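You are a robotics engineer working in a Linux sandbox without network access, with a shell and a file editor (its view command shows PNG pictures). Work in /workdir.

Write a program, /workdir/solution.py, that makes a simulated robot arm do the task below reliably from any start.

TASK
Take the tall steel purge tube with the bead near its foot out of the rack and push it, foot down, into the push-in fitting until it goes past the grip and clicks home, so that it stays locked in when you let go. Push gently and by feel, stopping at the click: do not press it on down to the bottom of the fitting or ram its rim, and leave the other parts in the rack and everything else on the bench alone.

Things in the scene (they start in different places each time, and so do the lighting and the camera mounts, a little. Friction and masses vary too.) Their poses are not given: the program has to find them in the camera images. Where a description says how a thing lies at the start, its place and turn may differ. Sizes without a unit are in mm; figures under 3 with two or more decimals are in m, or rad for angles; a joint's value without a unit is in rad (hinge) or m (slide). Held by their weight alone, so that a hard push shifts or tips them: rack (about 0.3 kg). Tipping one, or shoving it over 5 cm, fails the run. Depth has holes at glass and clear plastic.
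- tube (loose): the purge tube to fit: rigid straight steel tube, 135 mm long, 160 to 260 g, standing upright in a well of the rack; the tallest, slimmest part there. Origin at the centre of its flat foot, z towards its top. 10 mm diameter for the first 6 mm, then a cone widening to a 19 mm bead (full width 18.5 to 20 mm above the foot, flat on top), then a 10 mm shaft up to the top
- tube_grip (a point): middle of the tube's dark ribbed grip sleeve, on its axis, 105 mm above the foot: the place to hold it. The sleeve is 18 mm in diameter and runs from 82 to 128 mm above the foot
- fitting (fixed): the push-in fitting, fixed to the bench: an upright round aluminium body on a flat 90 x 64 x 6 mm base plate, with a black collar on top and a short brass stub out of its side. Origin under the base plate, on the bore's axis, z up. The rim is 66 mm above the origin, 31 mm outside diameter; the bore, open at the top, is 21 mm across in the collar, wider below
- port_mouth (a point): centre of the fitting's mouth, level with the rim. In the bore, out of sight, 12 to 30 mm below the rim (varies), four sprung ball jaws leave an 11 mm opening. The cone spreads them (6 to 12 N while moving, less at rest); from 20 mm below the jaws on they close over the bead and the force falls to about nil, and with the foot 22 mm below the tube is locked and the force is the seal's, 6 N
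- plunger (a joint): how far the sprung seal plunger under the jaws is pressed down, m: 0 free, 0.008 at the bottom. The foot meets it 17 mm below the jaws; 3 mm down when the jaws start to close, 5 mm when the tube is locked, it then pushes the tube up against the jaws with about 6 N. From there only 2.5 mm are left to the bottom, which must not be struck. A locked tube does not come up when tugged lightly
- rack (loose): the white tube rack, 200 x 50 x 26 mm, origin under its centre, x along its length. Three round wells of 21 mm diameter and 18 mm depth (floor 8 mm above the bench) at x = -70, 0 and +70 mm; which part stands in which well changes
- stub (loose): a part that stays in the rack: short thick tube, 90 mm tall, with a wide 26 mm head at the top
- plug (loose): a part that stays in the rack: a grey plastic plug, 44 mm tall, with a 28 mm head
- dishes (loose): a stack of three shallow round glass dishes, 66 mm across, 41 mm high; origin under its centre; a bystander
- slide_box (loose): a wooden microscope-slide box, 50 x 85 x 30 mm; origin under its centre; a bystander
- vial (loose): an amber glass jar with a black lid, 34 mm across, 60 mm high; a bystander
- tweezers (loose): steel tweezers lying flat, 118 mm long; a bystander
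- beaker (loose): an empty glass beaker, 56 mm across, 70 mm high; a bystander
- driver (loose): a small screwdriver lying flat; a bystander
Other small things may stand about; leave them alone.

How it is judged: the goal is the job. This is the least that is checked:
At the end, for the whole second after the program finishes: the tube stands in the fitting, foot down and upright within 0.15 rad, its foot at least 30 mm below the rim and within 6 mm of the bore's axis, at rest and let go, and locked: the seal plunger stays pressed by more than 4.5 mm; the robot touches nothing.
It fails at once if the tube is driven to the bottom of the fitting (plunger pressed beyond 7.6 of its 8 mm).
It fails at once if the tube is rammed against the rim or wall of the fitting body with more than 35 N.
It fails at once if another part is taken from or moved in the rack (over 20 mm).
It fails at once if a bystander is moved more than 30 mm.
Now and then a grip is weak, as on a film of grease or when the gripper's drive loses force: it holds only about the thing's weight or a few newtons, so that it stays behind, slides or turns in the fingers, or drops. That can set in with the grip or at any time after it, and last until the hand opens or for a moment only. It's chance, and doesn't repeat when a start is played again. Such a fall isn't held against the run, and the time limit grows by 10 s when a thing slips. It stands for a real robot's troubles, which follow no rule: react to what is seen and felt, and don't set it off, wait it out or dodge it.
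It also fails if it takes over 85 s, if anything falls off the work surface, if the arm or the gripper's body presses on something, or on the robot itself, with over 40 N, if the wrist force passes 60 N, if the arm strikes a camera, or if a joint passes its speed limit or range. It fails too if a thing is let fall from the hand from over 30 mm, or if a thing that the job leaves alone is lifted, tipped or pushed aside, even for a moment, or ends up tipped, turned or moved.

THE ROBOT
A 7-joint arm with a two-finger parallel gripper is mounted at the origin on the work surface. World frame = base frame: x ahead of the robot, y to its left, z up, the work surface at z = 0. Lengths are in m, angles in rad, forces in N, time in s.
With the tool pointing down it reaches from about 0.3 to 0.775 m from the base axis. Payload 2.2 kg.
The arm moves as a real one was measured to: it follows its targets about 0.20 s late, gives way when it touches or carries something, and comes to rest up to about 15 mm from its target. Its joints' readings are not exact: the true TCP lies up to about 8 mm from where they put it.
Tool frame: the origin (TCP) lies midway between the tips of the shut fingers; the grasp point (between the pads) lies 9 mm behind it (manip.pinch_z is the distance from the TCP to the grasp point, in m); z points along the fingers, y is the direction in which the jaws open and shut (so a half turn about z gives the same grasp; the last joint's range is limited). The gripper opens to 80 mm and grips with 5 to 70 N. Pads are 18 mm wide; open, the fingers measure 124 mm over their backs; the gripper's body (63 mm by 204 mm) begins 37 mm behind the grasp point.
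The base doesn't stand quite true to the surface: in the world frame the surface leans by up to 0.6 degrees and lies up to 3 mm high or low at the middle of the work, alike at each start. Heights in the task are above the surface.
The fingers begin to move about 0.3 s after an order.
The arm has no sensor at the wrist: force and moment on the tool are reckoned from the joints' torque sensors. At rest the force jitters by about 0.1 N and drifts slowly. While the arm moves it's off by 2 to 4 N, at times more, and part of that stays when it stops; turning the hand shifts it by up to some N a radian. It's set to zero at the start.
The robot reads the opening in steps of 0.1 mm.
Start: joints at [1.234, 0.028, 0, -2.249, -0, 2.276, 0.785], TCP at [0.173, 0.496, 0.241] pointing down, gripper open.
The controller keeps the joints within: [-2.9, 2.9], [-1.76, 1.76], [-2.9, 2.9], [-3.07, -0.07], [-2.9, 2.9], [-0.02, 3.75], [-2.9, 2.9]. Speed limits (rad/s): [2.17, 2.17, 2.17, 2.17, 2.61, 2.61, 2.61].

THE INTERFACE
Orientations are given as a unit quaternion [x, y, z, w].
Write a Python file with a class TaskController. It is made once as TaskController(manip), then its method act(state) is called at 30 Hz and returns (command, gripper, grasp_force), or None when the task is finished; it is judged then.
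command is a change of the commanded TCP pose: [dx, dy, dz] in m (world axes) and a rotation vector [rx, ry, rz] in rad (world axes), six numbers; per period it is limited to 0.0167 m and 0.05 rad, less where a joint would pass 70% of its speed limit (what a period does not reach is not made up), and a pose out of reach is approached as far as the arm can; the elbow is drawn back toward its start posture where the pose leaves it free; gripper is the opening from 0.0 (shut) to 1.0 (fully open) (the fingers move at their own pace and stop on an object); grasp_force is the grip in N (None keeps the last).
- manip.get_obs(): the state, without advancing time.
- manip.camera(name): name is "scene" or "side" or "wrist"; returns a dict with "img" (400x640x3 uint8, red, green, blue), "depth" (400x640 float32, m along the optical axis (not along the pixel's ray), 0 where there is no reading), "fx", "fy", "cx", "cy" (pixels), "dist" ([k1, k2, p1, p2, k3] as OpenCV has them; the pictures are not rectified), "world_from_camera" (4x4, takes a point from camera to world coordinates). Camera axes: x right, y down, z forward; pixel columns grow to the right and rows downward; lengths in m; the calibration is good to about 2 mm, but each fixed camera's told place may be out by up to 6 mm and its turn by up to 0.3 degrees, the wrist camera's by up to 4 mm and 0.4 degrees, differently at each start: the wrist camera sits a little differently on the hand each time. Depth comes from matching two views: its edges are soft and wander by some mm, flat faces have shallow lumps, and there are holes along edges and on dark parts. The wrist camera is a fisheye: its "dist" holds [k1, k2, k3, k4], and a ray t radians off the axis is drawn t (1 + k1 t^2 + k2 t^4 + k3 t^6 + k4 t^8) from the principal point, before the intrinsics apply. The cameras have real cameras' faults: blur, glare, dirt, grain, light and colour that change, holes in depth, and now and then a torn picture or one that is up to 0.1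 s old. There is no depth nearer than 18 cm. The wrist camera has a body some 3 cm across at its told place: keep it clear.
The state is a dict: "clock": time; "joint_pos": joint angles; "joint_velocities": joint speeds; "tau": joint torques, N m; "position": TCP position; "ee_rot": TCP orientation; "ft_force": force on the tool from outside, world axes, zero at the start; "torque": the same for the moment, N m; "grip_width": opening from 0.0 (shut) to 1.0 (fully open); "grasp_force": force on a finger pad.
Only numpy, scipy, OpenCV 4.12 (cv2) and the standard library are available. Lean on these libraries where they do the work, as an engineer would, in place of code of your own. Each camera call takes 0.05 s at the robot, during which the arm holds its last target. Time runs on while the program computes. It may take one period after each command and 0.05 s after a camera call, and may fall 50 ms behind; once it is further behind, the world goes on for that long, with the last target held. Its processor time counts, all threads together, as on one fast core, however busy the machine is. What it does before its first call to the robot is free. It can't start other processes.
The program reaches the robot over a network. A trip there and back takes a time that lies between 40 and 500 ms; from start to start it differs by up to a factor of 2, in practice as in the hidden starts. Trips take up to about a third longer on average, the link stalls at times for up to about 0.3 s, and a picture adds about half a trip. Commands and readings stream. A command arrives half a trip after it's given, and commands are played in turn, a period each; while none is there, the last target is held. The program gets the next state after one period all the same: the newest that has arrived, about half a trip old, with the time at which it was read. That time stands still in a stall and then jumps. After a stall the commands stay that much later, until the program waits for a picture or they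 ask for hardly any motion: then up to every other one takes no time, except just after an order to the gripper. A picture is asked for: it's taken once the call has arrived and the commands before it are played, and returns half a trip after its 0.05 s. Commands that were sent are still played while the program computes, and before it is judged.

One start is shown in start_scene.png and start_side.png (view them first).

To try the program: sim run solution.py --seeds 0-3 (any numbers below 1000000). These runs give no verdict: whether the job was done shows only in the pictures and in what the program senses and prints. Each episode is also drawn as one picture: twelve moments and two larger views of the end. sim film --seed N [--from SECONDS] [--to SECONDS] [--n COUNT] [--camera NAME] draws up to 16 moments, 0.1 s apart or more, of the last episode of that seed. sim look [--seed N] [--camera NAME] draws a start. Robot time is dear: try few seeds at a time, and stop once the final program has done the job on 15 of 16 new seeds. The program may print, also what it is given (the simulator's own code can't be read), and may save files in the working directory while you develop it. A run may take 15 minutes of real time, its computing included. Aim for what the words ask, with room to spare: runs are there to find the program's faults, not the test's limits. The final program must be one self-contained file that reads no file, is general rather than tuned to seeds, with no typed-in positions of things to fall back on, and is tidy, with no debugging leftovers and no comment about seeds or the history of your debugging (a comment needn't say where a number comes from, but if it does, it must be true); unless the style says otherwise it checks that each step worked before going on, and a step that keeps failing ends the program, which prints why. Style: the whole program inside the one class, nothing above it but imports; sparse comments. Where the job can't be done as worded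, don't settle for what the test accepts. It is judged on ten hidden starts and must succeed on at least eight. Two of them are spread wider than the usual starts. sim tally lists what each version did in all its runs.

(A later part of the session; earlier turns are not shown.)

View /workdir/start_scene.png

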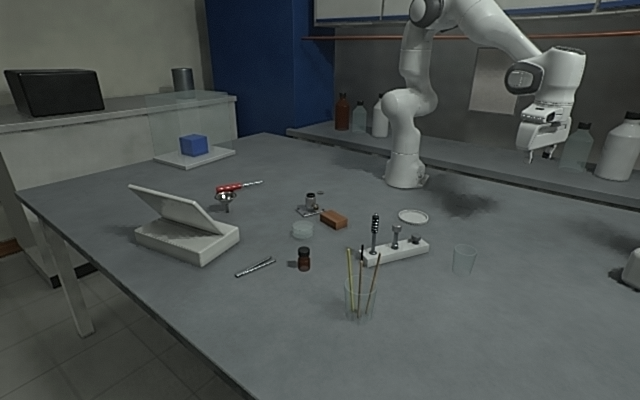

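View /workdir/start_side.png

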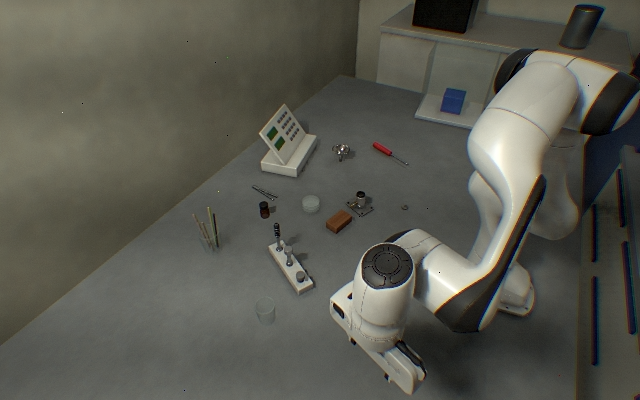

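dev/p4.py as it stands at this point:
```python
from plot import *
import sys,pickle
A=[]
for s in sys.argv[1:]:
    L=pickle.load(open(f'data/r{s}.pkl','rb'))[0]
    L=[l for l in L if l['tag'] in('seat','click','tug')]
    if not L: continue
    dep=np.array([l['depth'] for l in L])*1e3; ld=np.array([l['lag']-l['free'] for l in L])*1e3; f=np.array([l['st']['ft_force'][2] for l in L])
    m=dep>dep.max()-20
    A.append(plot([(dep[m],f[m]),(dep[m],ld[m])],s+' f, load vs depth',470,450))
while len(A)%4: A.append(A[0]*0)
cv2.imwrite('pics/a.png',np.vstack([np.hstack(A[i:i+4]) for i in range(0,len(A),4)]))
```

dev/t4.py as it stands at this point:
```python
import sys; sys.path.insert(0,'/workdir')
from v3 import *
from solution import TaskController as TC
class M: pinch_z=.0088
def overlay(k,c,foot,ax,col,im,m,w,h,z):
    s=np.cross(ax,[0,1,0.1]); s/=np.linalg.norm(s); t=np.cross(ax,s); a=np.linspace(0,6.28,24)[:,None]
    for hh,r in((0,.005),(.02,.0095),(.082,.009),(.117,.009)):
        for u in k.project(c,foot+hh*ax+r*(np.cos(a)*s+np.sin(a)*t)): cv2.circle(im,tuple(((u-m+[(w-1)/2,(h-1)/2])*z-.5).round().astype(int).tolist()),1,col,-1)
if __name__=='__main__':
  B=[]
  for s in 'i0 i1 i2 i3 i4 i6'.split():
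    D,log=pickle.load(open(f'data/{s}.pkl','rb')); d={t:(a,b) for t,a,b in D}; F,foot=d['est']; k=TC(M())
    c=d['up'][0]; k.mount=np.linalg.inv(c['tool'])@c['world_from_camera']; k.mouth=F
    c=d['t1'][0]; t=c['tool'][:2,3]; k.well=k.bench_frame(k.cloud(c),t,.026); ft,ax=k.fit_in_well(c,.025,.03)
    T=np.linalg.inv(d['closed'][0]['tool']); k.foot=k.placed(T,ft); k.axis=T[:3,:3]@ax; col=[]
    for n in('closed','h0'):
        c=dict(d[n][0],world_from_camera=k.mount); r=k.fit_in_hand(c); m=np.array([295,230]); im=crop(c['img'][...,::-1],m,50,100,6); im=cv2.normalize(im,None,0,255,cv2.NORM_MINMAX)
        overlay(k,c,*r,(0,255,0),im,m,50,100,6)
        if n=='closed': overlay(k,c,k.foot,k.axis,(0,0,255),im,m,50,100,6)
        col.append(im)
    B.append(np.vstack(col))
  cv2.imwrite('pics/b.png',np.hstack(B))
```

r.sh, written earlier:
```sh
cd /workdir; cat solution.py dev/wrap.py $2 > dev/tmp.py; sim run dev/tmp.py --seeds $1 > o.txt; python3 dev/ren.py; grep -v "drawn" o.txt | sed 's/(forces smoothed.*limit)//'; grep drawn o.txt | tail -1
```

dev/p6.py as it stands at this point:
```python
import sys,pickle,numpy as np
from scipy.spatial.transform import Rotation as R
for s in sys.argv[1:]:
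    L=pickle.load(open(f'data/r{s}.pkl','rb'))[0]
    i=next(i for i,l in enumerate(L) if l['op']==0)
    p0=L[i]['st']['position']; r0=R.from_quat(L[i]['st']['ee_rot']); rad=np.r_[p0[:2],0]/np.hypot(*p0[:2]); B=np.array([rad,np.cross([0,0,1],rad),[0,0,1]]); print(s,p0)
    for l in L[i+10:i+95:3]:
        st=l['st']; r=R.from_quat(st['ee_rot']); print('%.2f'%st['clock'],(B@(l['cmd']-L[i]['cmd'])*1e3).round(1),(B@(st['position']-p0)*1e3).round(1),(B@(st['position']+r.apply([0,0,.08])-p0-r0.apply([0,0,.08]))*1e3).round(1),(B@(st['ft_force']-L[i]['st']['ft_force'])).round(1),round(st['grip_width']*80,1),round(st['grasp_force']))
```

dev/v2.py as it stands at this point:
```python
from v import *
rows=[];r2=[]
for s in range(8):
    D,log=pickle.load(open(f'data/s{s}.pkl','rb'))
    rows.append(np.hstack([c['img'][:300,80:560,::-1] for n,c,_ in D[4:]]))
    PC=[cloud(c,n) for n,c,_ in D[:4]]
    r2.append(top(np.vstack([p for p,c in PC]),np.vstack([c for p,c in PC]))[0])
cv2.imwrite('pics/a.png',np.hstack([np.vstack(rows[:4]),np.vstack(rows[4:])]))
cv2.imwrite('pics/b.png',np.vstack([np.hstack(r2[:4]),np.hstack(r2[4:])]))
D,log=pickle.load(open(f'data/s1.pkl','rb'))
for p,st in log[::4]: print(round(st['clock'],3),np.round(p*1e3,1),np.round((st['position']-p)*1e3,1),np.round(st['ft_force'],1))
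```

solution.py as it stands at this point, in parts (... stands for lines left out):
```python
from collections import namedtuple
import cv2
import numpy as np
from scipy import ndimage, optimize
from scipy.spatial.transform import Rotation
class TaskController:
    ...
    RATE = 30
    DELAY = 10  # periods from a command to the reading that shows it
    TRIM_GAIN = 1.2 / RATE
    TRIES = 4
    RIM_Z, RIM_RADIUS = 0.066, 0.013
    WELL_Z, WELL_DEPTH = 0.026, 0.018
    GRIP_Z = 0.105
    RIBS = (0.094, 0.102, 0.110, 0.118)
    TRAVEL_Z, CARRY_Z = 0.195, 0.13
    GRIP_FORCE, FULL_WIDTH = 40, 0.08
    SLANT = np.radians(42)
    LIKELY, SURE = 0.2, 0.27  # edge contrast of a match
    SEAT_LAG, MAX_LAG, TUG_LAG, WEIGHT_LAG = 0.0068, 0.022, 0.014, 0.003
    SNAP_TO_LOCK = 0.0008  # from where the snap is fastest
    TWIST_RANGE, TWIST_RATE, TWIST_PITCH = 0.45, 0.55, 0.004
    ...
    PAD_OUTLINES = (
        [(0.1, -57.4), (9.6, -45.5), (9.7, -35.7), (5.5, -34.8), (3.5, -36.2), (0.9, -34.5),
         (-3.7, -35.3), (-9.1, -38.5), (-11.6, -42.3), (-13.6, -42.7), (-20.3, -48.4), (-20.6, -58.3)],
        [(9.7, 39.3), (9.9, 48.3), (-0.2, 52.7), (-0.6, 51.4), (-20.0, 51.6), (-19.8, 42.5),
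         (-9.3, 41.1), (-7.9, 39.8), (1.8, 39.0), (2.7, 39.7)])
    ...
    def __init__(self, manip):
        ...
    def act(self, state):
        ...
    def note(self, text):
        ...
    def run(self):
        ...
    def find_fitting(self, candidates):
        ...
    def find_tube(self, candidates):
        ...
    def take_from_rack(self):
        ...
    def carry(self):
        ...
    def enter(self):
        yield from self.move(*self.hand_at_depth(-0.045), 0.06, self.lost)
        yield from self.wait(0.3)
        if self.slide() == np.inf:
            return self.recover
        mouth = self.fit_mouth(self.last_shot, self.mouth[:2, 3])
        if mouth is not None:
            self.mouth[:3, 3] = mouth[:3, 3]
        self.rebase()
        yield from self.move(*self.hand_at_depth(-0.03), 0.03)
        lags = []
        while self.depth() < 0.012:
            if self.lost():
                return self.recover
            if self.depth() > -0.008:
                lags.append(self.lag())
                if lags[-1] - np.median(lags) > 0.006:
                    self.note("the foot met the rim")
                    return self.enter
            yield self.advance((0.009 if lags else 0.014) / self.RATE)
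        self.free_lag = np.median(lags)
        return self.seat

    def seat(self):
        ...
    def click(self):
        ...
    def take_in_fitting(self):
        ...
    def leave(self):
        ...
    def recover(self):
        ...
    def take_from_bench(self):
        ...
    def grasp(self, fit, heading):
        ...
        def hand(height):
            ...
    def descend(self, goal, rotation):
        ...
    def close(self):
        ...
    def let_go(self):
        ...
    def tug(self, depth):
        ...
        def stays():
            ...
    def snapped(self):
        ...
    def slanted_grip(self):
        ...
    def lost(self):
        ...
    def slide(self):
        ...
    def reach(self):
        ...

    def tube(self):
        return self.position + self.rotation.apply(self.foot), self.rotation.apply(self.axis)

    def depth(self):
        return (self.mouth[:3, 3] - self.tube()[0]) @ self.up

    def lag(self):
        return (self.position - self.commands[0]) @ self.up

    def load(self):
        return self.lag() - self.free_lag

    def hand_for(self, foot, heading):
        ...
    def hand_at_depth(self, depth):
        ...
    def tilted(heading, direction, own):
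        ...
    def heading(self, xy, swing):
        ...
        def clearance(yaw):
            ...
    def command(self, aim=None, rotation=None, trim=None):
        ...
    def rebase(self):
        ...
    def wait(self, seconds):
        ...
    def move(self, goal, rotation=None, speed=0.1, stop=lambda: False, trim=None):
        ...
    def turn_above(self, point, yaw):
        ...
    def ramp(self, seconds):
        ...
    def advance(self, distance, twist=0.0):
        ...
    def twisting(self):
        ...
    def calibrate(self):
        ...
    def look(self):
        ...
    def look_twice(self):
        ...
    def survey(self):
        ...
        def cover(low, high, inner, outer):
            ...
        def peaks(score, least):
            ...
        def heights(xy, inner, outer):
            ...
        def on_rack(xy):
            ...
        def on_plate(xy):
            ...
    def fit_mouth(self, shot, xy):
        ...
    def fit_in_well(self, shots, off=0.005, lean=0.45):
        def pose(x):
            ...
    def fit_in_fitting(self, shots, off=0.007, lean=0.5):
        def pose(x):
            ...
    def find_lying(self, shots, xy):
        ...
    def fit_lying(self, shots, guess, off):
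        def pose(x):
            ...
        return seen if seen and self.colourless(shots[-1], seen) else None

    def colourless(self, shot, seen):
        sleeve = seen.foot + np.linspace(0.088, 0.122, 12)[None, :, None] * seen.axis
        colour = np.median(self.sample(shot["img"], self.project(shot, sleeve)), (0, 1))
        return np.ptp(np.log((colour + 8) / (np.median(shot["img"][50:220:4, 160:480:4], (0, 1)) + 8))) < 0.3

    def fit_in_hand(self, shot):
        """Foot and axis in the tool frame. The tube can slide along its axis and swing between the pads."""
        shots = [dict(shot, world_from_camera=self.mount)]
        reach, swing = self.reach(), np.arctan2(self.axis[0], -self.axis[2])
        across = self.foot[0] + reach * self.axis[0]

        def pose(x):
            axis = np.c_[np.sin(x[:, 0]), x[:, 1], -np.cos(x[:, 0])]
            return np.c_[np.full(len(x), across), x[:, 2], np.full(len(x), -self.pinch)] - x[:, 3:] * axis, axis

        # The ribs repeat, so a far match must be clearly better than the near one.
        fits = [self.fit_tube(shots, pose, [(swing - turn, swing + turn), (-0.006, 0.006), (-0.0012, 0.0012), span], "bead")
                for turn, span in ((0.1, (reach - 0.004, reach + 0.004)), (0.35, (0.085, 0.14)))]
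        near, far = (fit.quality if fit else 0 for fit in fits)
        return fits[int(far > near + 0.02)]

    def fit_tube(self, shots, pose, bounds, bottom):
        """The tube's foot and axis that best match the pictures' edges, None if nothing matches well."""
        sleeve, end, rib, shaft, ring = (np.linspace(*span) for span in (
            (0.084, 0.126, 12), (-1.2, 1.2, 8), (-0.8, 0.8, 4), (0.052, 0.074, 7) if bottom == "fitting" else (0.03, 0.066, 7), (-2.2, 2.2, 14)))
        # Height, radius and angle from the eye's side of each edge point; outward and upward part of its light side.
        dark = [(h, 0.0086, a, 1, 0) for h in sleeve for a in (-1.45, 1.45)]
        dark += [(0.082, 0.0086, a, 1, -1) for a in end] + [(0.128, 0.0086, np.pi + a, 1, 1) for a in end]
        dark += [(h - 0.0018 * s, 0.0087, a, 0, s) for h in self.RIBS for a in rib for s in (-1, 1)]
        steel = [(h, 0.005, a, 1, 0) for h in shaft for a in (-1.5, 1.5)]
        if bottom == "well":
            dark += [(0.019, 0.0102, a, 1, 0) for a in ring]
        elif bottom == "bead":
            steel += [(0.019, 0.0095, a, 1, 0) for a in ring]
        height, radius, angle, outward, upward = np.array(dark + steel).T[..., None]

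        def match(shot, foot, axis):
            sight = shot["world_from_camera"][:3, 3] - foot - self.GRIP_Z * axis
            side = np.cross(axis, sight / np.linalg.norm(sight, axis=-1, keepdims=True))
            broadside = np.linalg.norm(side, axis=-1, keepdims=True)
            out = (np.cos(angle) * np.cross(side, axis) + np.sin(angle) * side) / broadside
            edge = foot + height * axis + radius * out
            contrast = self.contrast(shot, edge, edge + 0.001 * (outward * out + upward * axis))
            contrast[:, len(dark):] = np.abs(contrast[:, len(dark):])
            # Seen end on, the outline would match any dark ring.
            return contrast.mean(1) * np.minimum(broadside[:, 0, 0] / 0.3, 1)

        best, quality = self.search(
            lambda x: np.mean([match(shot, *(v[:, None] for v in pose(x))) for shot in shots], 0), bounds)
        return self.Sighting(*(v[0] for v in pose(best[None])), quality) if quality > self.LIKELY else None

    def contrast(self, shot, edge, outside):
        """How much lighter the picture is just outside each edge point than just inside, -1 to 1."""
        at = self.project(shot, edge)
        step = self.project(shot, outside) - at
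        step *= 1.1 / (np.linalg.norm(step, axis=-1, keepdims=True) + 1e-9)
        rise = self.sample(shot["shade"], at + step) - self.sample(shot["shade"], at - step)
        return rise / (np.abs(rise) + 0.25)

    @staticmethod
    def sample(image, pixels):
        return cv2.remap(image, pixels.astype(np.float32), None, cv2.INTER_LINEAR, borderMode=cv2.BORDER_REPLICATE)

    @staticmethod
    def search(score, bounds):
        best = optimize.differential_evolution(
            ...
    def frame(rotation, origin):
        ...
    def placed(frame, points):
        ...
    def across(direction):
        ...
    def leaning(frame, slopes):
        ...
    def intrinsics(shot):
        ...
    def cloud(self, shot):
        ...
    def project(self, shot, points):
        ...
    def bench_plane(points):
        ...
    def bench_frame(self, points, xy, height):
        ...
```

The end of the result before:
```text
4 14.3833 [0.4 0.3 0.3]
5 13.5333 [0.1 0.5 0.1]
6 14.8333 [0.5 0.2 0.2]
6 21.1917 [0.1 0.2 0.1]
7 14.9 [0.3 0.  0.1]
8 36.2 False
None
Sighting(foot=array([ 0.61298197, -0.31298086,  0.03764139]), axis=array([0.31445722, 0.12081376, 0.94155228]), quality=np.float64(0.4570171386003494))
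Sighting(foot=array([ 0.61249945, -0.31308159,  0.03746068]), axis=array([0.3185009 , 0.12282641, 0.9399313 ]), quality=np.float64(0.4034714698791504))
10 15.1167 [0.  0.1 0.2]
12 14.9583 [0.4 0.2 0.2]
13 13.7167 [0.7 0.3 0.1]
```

```bash
cd /workdir; sed -i 's/self.hand_at_depth(-0.045), 0.06/self.hand_at_depth(-0.045 - 0.05 * abs(self.axis[0])), 0.06/' solution.py
mk(){ cat > dev/$1.py <<E
def hook(s):
    if not hasattr(s,'t0') and ($2): s.t0=s.state['clock']
    if hasattr(s,'t0') and s.state['clock']<s.t0+$3: return (.235,5)
TaskController.hook=hook
E
}
mk hrack "s.tag=='take_from_rack' and s.state['grasp_force']>30 and s.aim[2]>s.position[2]+.016" .35
mk hseat "s.tag=='seat' and s.load()>.003 and s.depth()>.02" 1.2
mk hclick "s.tag=='click' and s.load()>.0082" .5
bash dev/r.sh 14 dev/hrack.py; bash dev/r.sh 15-16 dev/hseat.py; bash dev/r.sh 17-18 dev/hclick.py; bash dev/r.sh 9,11 dev/drop.py;  python3 dev/p4.py 14 15 16 17 18 9 11
```

View /workdir/pics/a.png

```text
seed 14: ran (38.09 s, 1.19 s of it while the program computed)
  peaks : {'wrist_N': 5.05, 'joint_speed': 0.3}
  printed:
       [0.0 find_fitting]  3.2 s  mouth at [0.6363 0.1159 0.0725]
       [3.2 find_tube]  5.4 s  tube at [ 0.4366 -0.3172  0.0138]
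       [5.4 take_from_rack] slide 1.6 foot [ 1.3  0.8 93.2] q [0.45, 0.45]; slide 1.6 foot [ 0.   1.1 94.7] q [0.46, 0.46];   [12.3 carry]   [14.7 enter] slide 5.8 foot [ -2.2   1.7 100.5] q [0.24, 0.31];   [20.6 seat] slide 0.1 foot [ -3.9   1.8 100.6] q [0.31, 0.31];   [22.6 click] 27.5 s  click: lock at 29.0 mm, foot at 29.2 mm
     29.4 s  the tube holds against a tug
       [29.4 leave] 32.4 s  the tube does not stand where it locked
       [32.4 recover] 35.8 s  the tube lies at [ 0.794 -0.296  0.025]
    Stopped: the dropped tube lies too near other things to be gripped
       [35.8 ]/workdir/data/r_218553918713.pkl
1 run
seed 14 drawn, picture: /workdir/pics/film_44_14.png
seed 15: ran (39.81 s, 0.73 s of it while the program computed)
  peaks : {'wrist_N': 4.84, 'joint_speed': 0.41}
  printed:
       [0.0 find_fitting]  4.0 s  mouth at [ 0.6458 -0.2522  0.0743]
       [4.0 find_tube]  6.3 s  tube at [0.6474 0.2322 0.0151]
       [6.3 take_from_rack] slide 1.0 foot [-0.   0.6 96.2] q [0.35, 0.35]; slide 0.1 foot [ 0.8  0.6 96.3] q [0.35, 0.35];   [13.3 carry]   [15.7 enter] slide 0.0 foot [-2.6 -0.3 96.2] q [0.34, 0.34];   [21.4 seat] slide 1.9 foot [-5.1  0.  98.1] q [0.29, 0.3];   [27.0 click] 32.9 s  click: lock at 49.4 mm, foot at 49.6 mm
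     34.9 s  the tube holds against a tug
       [34.9 leave] 38.0 s  done: the tube is locked, its foot 49 mm below the rim
       [38.0 ]/workdir/data/r_218665443833.pkl
seed 16: ran (56.7 s, 1.43 s of it while the program computed)
  peaks : {'wrist_N': 9.35, 'joint_speed': 0.46}
  printed:
       [0.0 find_fitting]  2.8 s  mouth at [0.4782 0.1173 0.0706]
       [2.8 find_tube]  4.7 s  tube at [ 0.5896 -0.2276  0.015 ]
       [4.7 take_from_rack] slide 0.8 foot [ 2.2  0.4 94.2] q [0.43, 0.43]; slide 0.0 foot [ 1.8  0.4 94.2] q [0.43, 0.43];   [11.7 carry]   [13.7 enter] slide 0.3 foot [ 3.4  0.  94.5] q [0.43, 0.43];   [19.3 seat] slide inf foot [ 3.4  0.  94.5] q [0.43, 0.43]; 23.8 s  the tube sits badly in the fingers and is gripped anew
       [24.4 recover]   [28.3 take_in_fitting] slide 1.8 foot [ 1.6 -0.9 96. ] q [0.33, 0.33]; 37.2 s  the hand came up with a tug
     slide 0.2 foot [ 4.9 -0.4 96. ] q [0.36, 0.36];   [37.2 seat] slide 0.1 foot [ 5.5 -0.8 95.9] q [0.38, 0.38];   [39.8 click] 49.5 s  click: lock at 43.3 mm, foot at 43.3 mm
     51.8 s  the tube holds against a tug
       [51.8 leave] 54.8 s  done: the tube is locked, its foot 43 mm below the rim
       [54.8 ]/workdir/data/r_218730438102.pkl
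2 run
seed 16 drawn, picture: /workdir/pics/film_46_16.png
seed 17: ran (57.49 s, 1.63 s of it while the program computed)
  peaks : {'wrist_N': 4.73, 'joint_speed': 0.48}
  printed:
       [0.0 find_fitting]  3.7 s  mouth at [ 0.4896 -0.1983  0.0717]
       [3.7 find_tube]  5.5 s  tube at [0.5502 0.1579 0.0134]
       [5.5 take_from_rack] slide 2.2 foot [ 1.2  0.6 93.5] q [0.39, 0.39]; slide 0.1 foot [ 0.2  0.6 93.3] q [0.36, 0.36];   [12.5 carry]   [14.5 enter] slide 0.2 foot [ 0.8  0.6 93.6] q [0.41, 0.41];   [20.0 seat] slide 0.4 foot [ 2.5  0.7 94. ] q [0.41, 0.41];   [24.5 click] 27.9 s  click: lock at 40.3 mm, foot at 43.8 mm
     29.7 s  the hand came up with a tug
       [29.7 recover]   [33.2 take_in_fitting] slide 3.5 foot [-4.2  1.2 93. ] q [0.46, 0.46]; 42.4 s  the hand came up with a tug
     slide 0.1 foot [-6.1  0.9 93.1] q [0.4, 0.4];   [42.4 seat] slide 0.3 foot [-5.4  1.2 92.8] q [0.42, 0.42];   [46.7 click] 50.6 s  click: lock at 42.3 mm, foot at 42.6 mm
     52.5 s  the tube holds against a tug
       [52.5 leave] 55.6 s  done: the tube is locked, its foot 42 mm below the rim
       [55.6 ]/workdir/data/r_218922133432.pkl
seed 18: ran (50.85 s, 6.22 s of it while the program computed)
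  peaks : {'wrist_N': 4.0, 'joint_speed': 0.44}
  printed:
       [0.0 find_fitting]  2.6 s  mouth at [0.5035 0.174  0.071 ]
       [2.6 find_tube]  4.5 s  tube at [ 0.5148 -0.1327  0.014 ]
       [4.5 take_from_rack] slide 1.2 foot [ 1.3  1.2 94.5] q [0.38, 0.38]; slide 0.0 foot [-0.9 -0.  94.5] q [0.36, 0.36];   [11.4 carry]   [13.1 enter] slide 0.1 foot [-0.1  0.7 94.5] q [0.43, 0.43];   [18.8 seat] slide 0.3 foot [-1.2  0.2 94.2] q [0.4, 0.4];   [22.7 click] 26.2 s  click: lock at 36.6 mm, foot at 40.2 mm
     28.0 s  the hand came up with a tug
       [28.0 recover] 47.6 s  the tube lies at [0.455 0.2   0.006]
    Stopped: the dropped tube lies too near other things to be gripped
       [47.6 ]/workdir/data/r_218923523720.pkl
2 run
seed 18 drawn, picture: /workdir/pics/film_48_18.png
seed 9: ran (20.41 s, 1.51 s of it while the program computed)
  peaks : {'wrist_N': 3.65, 'joint_speed': 0.35}
  printed:
       [0.0 find_fitting]  2.6 s  mouth at [0.6099 0.2526 0.0719]
       [2.6 find_tube]  5.0 s  tube at [ 0.4536 -0.2596  0.0137]
       [5.0 take_from_rack] slide 1.6 foot [ 0.2  1.7 94.6] q [0.36, 0.36]; slide 0.1 foot [-0.1  1.7 94.4] q [0.35, 0.35];   [11.6 carry]   [13.6 recover] 17.6 s  the tube lies at [ 0.646 -0.044  0.01 ]
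    Stopped: the dropped tube lies too near other things to be gripped
       [17.6 ]/workdir/data/r_218996850197.pkl
seed 11: ran (84.49 s, 5.22 s of it while the program computed)
  peaks : {'wrist_N': 3.87, 'joint_speed': 0.62}
  printed:
       [0.0 find_fitting]  3.9 s  mouth at [ 0.4115 -0.2739  0.0708]
       [3.9 find_tube]  6.2 s  tube at [0.6438 0.1831 0.014 ]
       [6.2 take_from_rack] slide 1.2 foot [ 3.6  0.1 94.2] q [0.44, 0.44]; slide 0.1 foot [ 2.8 -0.  94.4] q [0.43, 0.43];   [13.4 carry]   [15.6 recover] 28.0 s  the tube lies at [ 0.538 -0.055  0.021]
       [28.0 take_from_bench] slide 2.6 foot [66.9 -0.1 75.6] q [0.31, 0.32];   [39.3 carry]   [42.4 enter] slide 0.1 foot [60.9 -1.8 80.7] q [0.38, 0.38]; 49.5 s  the foot met the rim
     slide 0.2 foot [69.6 -1.8 73.5] q [0.38, 0.38];   [58.0 seat] slide 0.7 foot [62.  -1.8 79.2] q [0.43, 0.43]; 64.2 s  the tube sits badly in the fingers and is gripped anew
       [65.5 recover]   [70.9 take_in_fitting] slide 1.9 foot [ 6.9  0.7 98.6] q [0.5, 0.5]; 79.9 s  the hand came up with a tug
     slide 0.0 foot [ 4.9  0.5 98.6] q [0.46, 0.46];   [79.9 seat]/workdir/data/r_219190172681.pkl
2 run
seed 11 drawn, picture: /workdir/pics/film_50_11.png
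```

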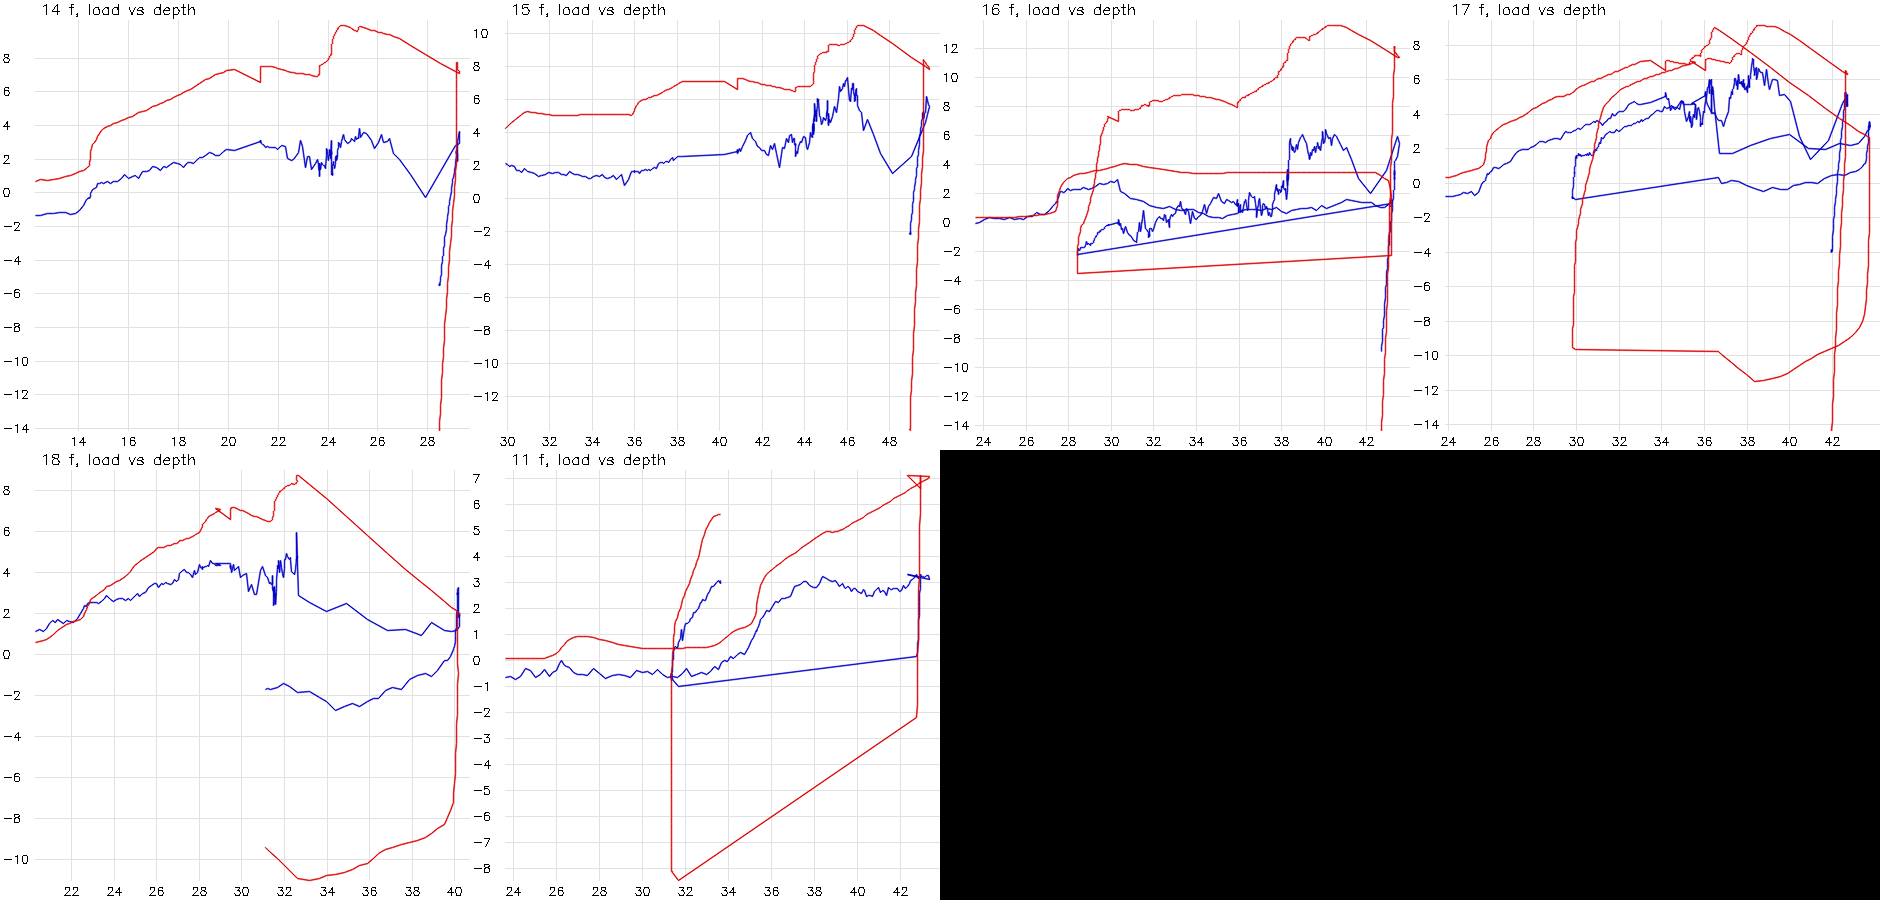

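```bash
cd /workdir; cat > dev/ov2.py <<'E'
from t4 import *
import sys
k=TC(M()); row=[]
for a in sys.argv[1:]:
    s,tags=a.split(':'); L,S,E,G=pickle.load(open(f'data/r{s}.pkl','rb')); n=0
    for i,(t,tag,c) in enumerate(S):
        if tag not in tags.split(','): continue
        n+=1
        if n>4: break
        es=[e[1] for e in E if e[0]==i]
        if len(es) in(2,4) and tag!='recover': c=dict(c,world_from_camera=G['mount']); m=np.array([290,240])
        else: m=k.project(c,G['mouth'][:3,3][None]+[0,0,.04])[0].round()
        im=cv2.normalize(crop(c['img'][...,::-1],m,100,130,3),None,0,255,cv2.NORM_MINMAX)
        for x,col in zip(es,((0,255,0),(0,0,255))):
            if x: overlay(k,c,x[0],x[1],col,im,m,100,130,3)
        cv2.putText(im,'%s %.1f %s %s'%(s,t,tag,[x and round(float(x[2]),2) for x in es]),(2,12),0,.45,(0,255,255)); row.append(im)
rows=[row[i:i+6] for i in range(0,len(row),6)]
cv2.imwrite('pics/b.png',np.vstack([np.hstack(r+[r[0]*0]*(6-len(r))) for r in rows]))
E
python3 dev/ov2.py 14:take_from_rack 14:enter,seat,leave 15:enter,seat,leave 18:recover
```

View /workdir/pics/b.png

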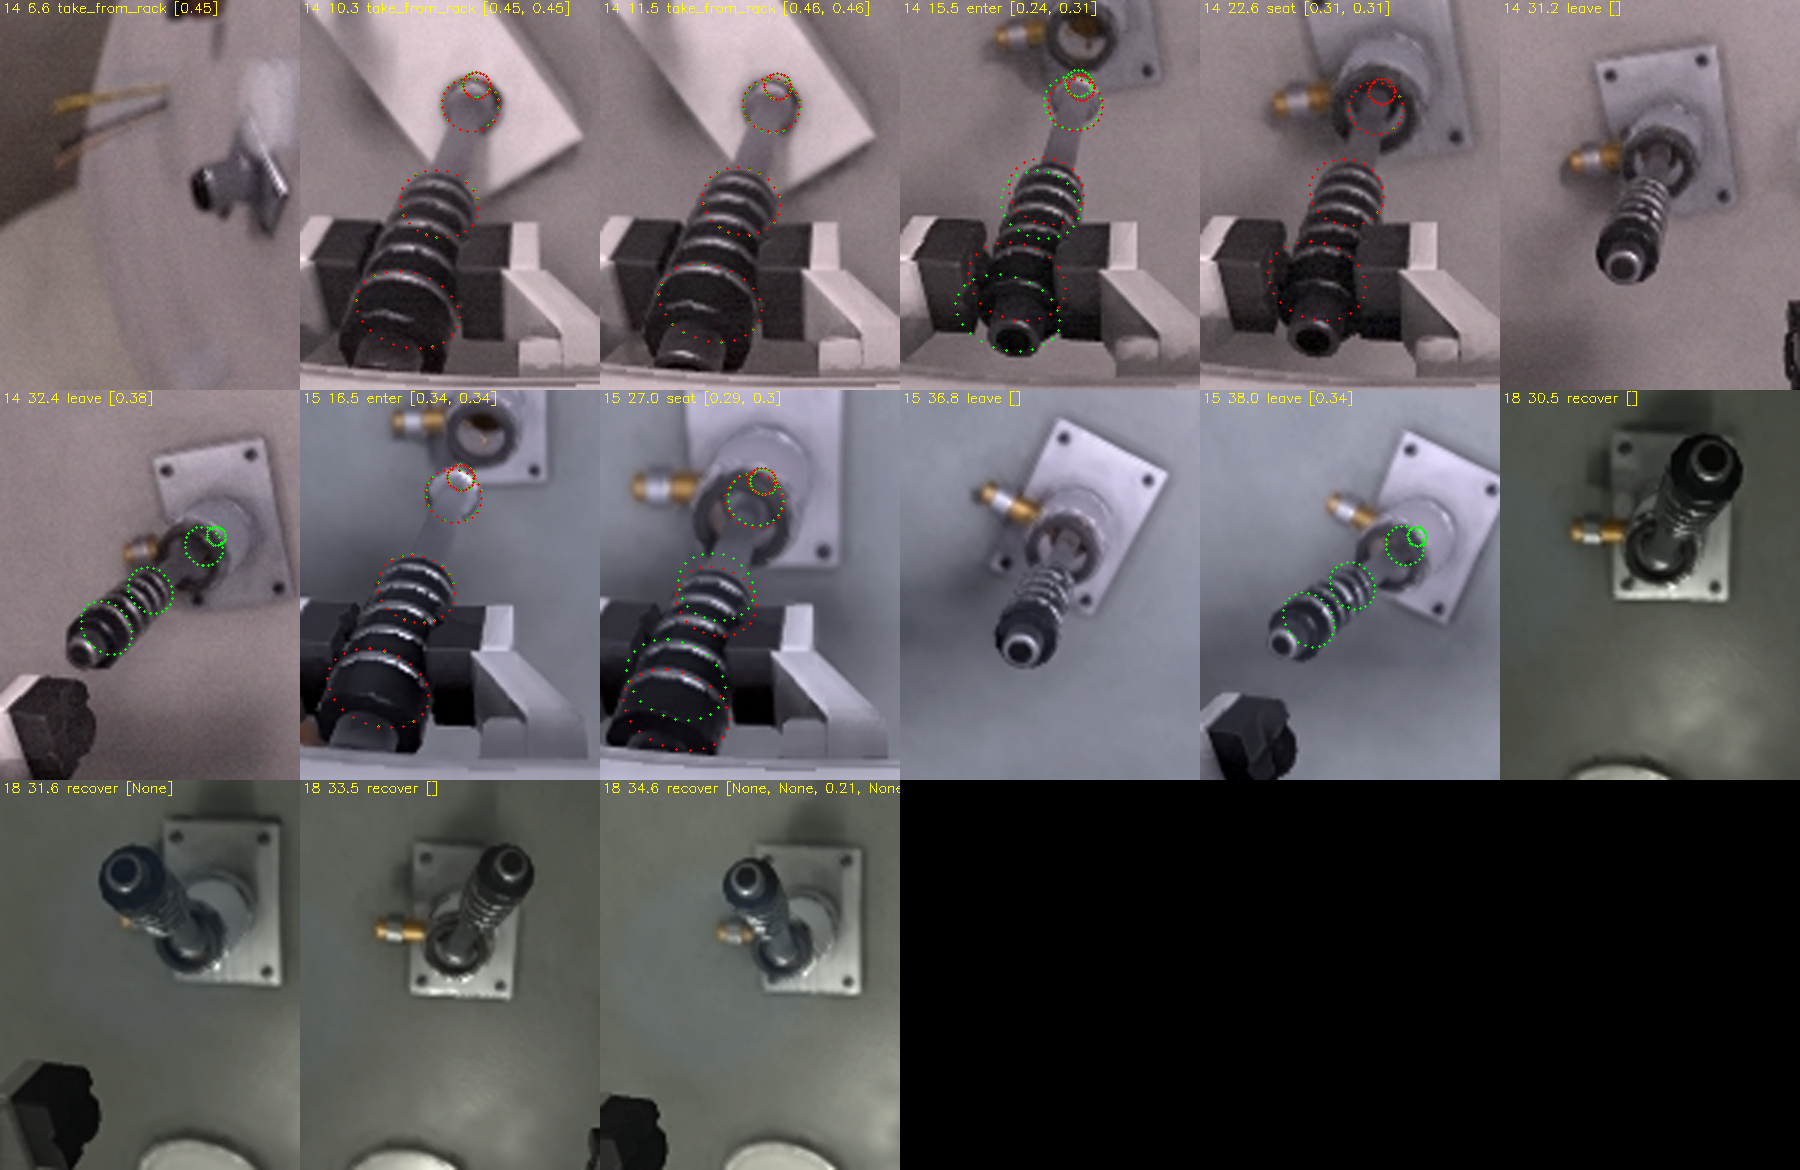

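```bash
cd /workdir; python3 - <<'E'
s=open('solution.py').read()
def rep(a,b):
    global s
    assert s.count(a)==1,(s.count(a),a); s=s.replace(a,b)
a=s.index("    def fit_in_hand(");b=s.index("    def contrast(")
s=s[:a]+'''    def fit_in_hand(self, shot):
        """Foot and axis in the tool frame. The tube can slide and swing between the pads."""
        shots = [dict(shot, world_from_camera=self.mount)]
        reach, swing = self.reach(), np.arctan2(self.axis[0], -self.axis[2])
        crossing = self.foot[0] + reach * self.axis[0]
        bottom = "fitting" if self.depth() > 0.01 and self.over_fitting() else "bead"

        def pose(x):
            axis = np.c_[np.sin(swing + x[:, 0]), x[:, 1], -np.cos(swing + x[:, 0])]
            return np.c_[crossing + x[:, 2], x[:, 3], np.full(len(x), -self.pinch)] - x[:, 4:] * axis, axis

        def fit(turn, shift, reaches):
            return self.fit_tube(shots, pose, [(-turn, turn), (-0.006, 0.006), (-shift, shift), (-0.0012, 0.0012), reaches], bottom)

        # A small change is preferred, as one view tells little about shifts along the line of sight.
        near, far = fit(0.1, 0.0003, (reach - 0.004, reach + 0.004)), fit(0.35, 0.007, (0.09, 0.14))
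        return far if not near or far and far.quality > near.quality + 0.03 else near

    def fit_tube(self, shots, pose, bounds, bottom):
        """The tube's foot and axis that best match the pictures' edges, None if nothing matches well."""
        sleeve, end, rib, ring = (np.linspace(*span) for span in (
            (0.084, 0.126, 12), (-1.2, 1.2, 8), (-0.8, 0.8, 4), (-2.2, 2.2, 14)))
        # Height, radius and angle from the eye's side of each edge point; outward and upward part of its light side.
        dark = [(h, 0.0086, a, 1, 0) for h in sleeve for a in (-1.45, 1.45)]
        dark += [(0.082, 0.0086, a, 1, -1) for a in end] + [(0.128, 0.0086, np.pi + a, 1, 1) for a in end]
        dark += [(h - 0.0018 * s, 0.0087, a, 0, s) for h in self.RIBS for a in rib for s in (-1, 1)]
        # The ribs repeat, so the ends of their row count extra: the lowest one, and none above the highest.
        dark += [(h, 0.0087, a, 0, -1) for h in (0.0878, 0.1198, 0.1242) for a in 0.8 * end]
        shaft = np.linspace(0.052, 0.074, 7) if bottom == "fitting" else np.linspace(0.03, 0.066, 7)
        steel = [(h, 0.005, a, 1, 0) for h in shaft for a in (-1.5, 1.5)]
        if bottom == "well":
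            dark += [(0.019, 0.0102, a, 1, 0) for a in ring]
        elif bottom == "bead":
            steel += [(0.019, 0.0095, a, 1, 0) for a in ring]
        height, radius, angle, outward, upward = np.array(dark + steel).T[..., None]

        def match(shot, foot, axis):
            sight = shot["world_from_camera"][:3, 3] - foot - self.GRIP_Z * axis
            side = np.cross(axis, sight / np.linalg.norm(sight, axis=-1, keepdims=True))
            broadside = np.linalg.norm(side, axis=-1, keepdims=True)
            out = (np.cos(angle) * np.cross(side, axis) + np.sin(angle) * side) / broadside
            edge = foot + height * axis + radius * out
            contrast = self.contrast(shot, edge, edge + 0.001 * (outward * out + upward * axis))
            contrast[:, len(dark):] = np.abs(contrast[:, len(dark):])
            # Seen end on, the outline would match any dark ring.
            return contrast.mean(1), np.minimum(broadside[:, 0, 0] / 0.33, 1) ** 2

        def score(x):
            foot, axis = (v[:, None] for v in pose(x))
            contrast, weight = np.swapaxes([match(shot, foot, axis) for shot in shots], 0, 1)
            return (contrast * weight).sum(0) / np.maximum(weight.sum(0), 1)

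        best, quality = self.search(score, bounds)
        return self.Sighting(*(v[0] for v in pose(best[None])), quality) if quality > self.LIKELY else None

'''+s[b:]
rep("    def lag(self):",'''    def over_fitting(self):
        return np.linalg.norm(self.position[:2] - self.mouth[:2, 3]) < 0.05

    def lag(self):''')
open('solution.py','w').write(s)
E
cat > dev/t7.py <<'E'
from t4 import *
from scipy.spatial.transform import Rotation as R
from multiprocessing import Pool
cv2.setNumThreads(1)
def shade(c): c['shade']=cv2.GaussianBlur(np.log(c['img'].astype(np.float32).mean(2)+4),(0,0),.7); c['depth']=c['depth'].astype(np.float32); return c
def job(s):
    L,S,E,G=pickle.load(open(f'data/r{s}.pkl','rb')); k=TC(M()); k.mouth=G['mouth']; k.up=k.mouth[:3,2]; k.mount=G['mount']; out=[]; prev=None
    for i,(t,tag,c) in enumerate(S):
        es=[e[1] for e in E if e[0]==i]
        if len(es)!=2 or tag=='recover' or not es[0]: continue
        shade(c); T=c['world_from_camera']@np.linalg.inv(k.mount); k.position=T[:3,3]; k.rotation=R.from_matrix(T[:3,:3])
        pr=prev or es[0]; prev=es[0]
        if tag not in('enter','seat'): continue
        line='%s %s %.0f '%(s,tag,t)
        for d in(0,-.008,.008):
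            k.foot=pr[0]+d*pr[1]; k.axis=pr[1]; Q=[]; f=k.fit_tube
            k.fit_tube=lambda *a:(Q.append(f(*a)),Q[-1])[1]; r=k.fit_in_hand(c); del k.fit_tube
            line+=' | %s %s'%(r and (r.foot[[0,2]]*1e3).round(1),[q and round(float(q.quality),2) for q in Q])
        out.append(line)
    return '\n'.join(out)
if __name__=='__main__':
    print('\n'.join(Pool(4).map(job,[4,5,6,7,10,12,13,14,15,16,17,18])))
E
OMP_NUM_THREADS=1 OPENBLAS_NUM_THREADS=1 python3 dev/t7.py
```

```text
4 enter 14  | [ -1.4 101.2] [0.38, 0.41] | [ -1.4 101.2] [0.29, 0.41] | [ -1.4 101.2] [0.34, 0.41]
4 seat 23  | [ -2.9 101.7] [0.38, 0.42] | [ -2.9 101.7] [0.25, 0.42] | [ -2.9 101.7] [0.32, 0.42]
5 enter 14  | [ -0.5 100.4] [0.37, 0.41] | [ -0.5 100.4] [0.29, 0.41] | [ -0.5 100.4] [0.32, 0.41]
5 seat 22  | [ -0.2 102. ] [0.36, 0.41] | [ -0.2 102. ] [0.25, 0.41] | [ -0.2 102. ] [0.3, 0.41]
6 enter 15  | [ -5.2 100.9] [0.31, 0.36] | [ -5.2 100.9] [0.24, 0.36] | [ -5.2 100.9] [0.28, 0.36]
6 enter 21  | [-4.6 99.4] [0.34, 0.38] | [-4.6 99.4] [0.25, 0.38] | [-4.6 99.4] [0.3, 0.38]
6 seat 31  | [-4.5 99.5] [0.31, 0.35] | [-4.5 99.5] [0.2, 0.35] | [-4.5 99.5] [0.25, 0.35]
7 enter 15  | [ -2.8 101.2] [0.4, 0.45] | [ -2.8 101.2] [0.3, 0.45] | [ -2.8 101.2] [0.31, 0.45]
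7 seat 24  | [ -3.4 101.8] [0.38, 0.42] | [ -3.4 101.8] [0.22, 0.42] | [ -3.4 101.8] [0.3, 0.42]
10 enter 15  | [-1.4 94.6] [0.43, 0.45] | [  0.5 102. ] [0.33, 0.45] | [  0.5 102. ] [0.33, 0.45]
10 seat 25  | [ -0.4 103.6] [0.39, 0.42] | [ -0.4 103.6] [0.27, 0.42] | [ -0.4 103.6] [0.3, 0.42]
12 enter 15  | [ -0.6 104.7] [0.44, 0.48] | [-0.8 99.9] [0.46, 0.48] | [ -0.6 104.7] [0.29, 0.48]
12 seat 24  | [ -1.6 105.2] [0.45, 0.49] | [ -1.6 105.2] [0.3, 0.49] | [ -1.6 105.2] [0.32, 0.49]
13 enter 14  | [-0.5 99.4] [0.4, 0.45] | [-0.5 99.4] [0.3, 0.45] | [-0.5 99.4] [0.35, 0.45]
13 seat 22  | [ -1.4 100.2] [0.39, 0.46] | [ -1.4 100.2] [0.26, 0.46] | [ -1.4 100.2] [0.33, 0.46]
14 enter 15  | [ -4.  110.4] [0.23, 0.5] | [ -4.  110.4] [0.32, 0.5] | [ -4.  110.4] [None, 0.5]
14 seat 23  | [ -4.4 110.3] [0.2, 0.48] | [ -4.4 110.3] [0.29, 0.48] | [ -4.8 110.6] [None, 0.48]
15 enter 16  | [ -3.3 103. ] [0.35, 0.42] | [ -3.3 103. ] [0.29, 0.42] | [ -3.3 103. ] [0.3, 0.42]
15 seat 27  | [-5.  98.7] [0.26, 0.41] | [-5.  98.7] [0.21, 0.41] | [-5.  98.7] [0.31, 0.41]
16 enter 14  | [-0.1 98.3] [0.43, 0.48] | [-0.1 98.3] [0.31, 0.48] | [-0.1 98.3] [0.36, 0.48]
16 seat 40  | [  2.4 100.5] [0.35, 0.42] | [  2.4 100.5] [0.26, 0.42] | [  2.4 100.5] [0.29, 0.42]
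17 enter 15  | [ -1.  102.5] [0.43, 0.48] | [ -1.  102.5] [0.33, 0.48] | [ -1.  102.5] [0.36, 0.48]
17 seat 24  | [  0.  103.1] [0.42, 0.47] | [  0.  103.1] [0.27, 0.47] | [  0.  103.1] [0.36, 0.47]
17 seat 47  | [-5.9 93.4] [0.42, 0.43] | [-6.6 98.6] [0.32, 0.43] | [-6.6 98.6] [0.32, 0.43]
18 enter 14  | [-0.5 94.9] [0.41, 0.42] | [-1.1 98.4] [0.33, 0.42] | [-1.1 98.4] [0.3, 0.42]
18 seat 23  | [-2.5 94.4] [0.38, 0.41] | [-0.9 98.8] [0.3, 0.41] | [-0.9 98.8] [0.28, 0.41]
```

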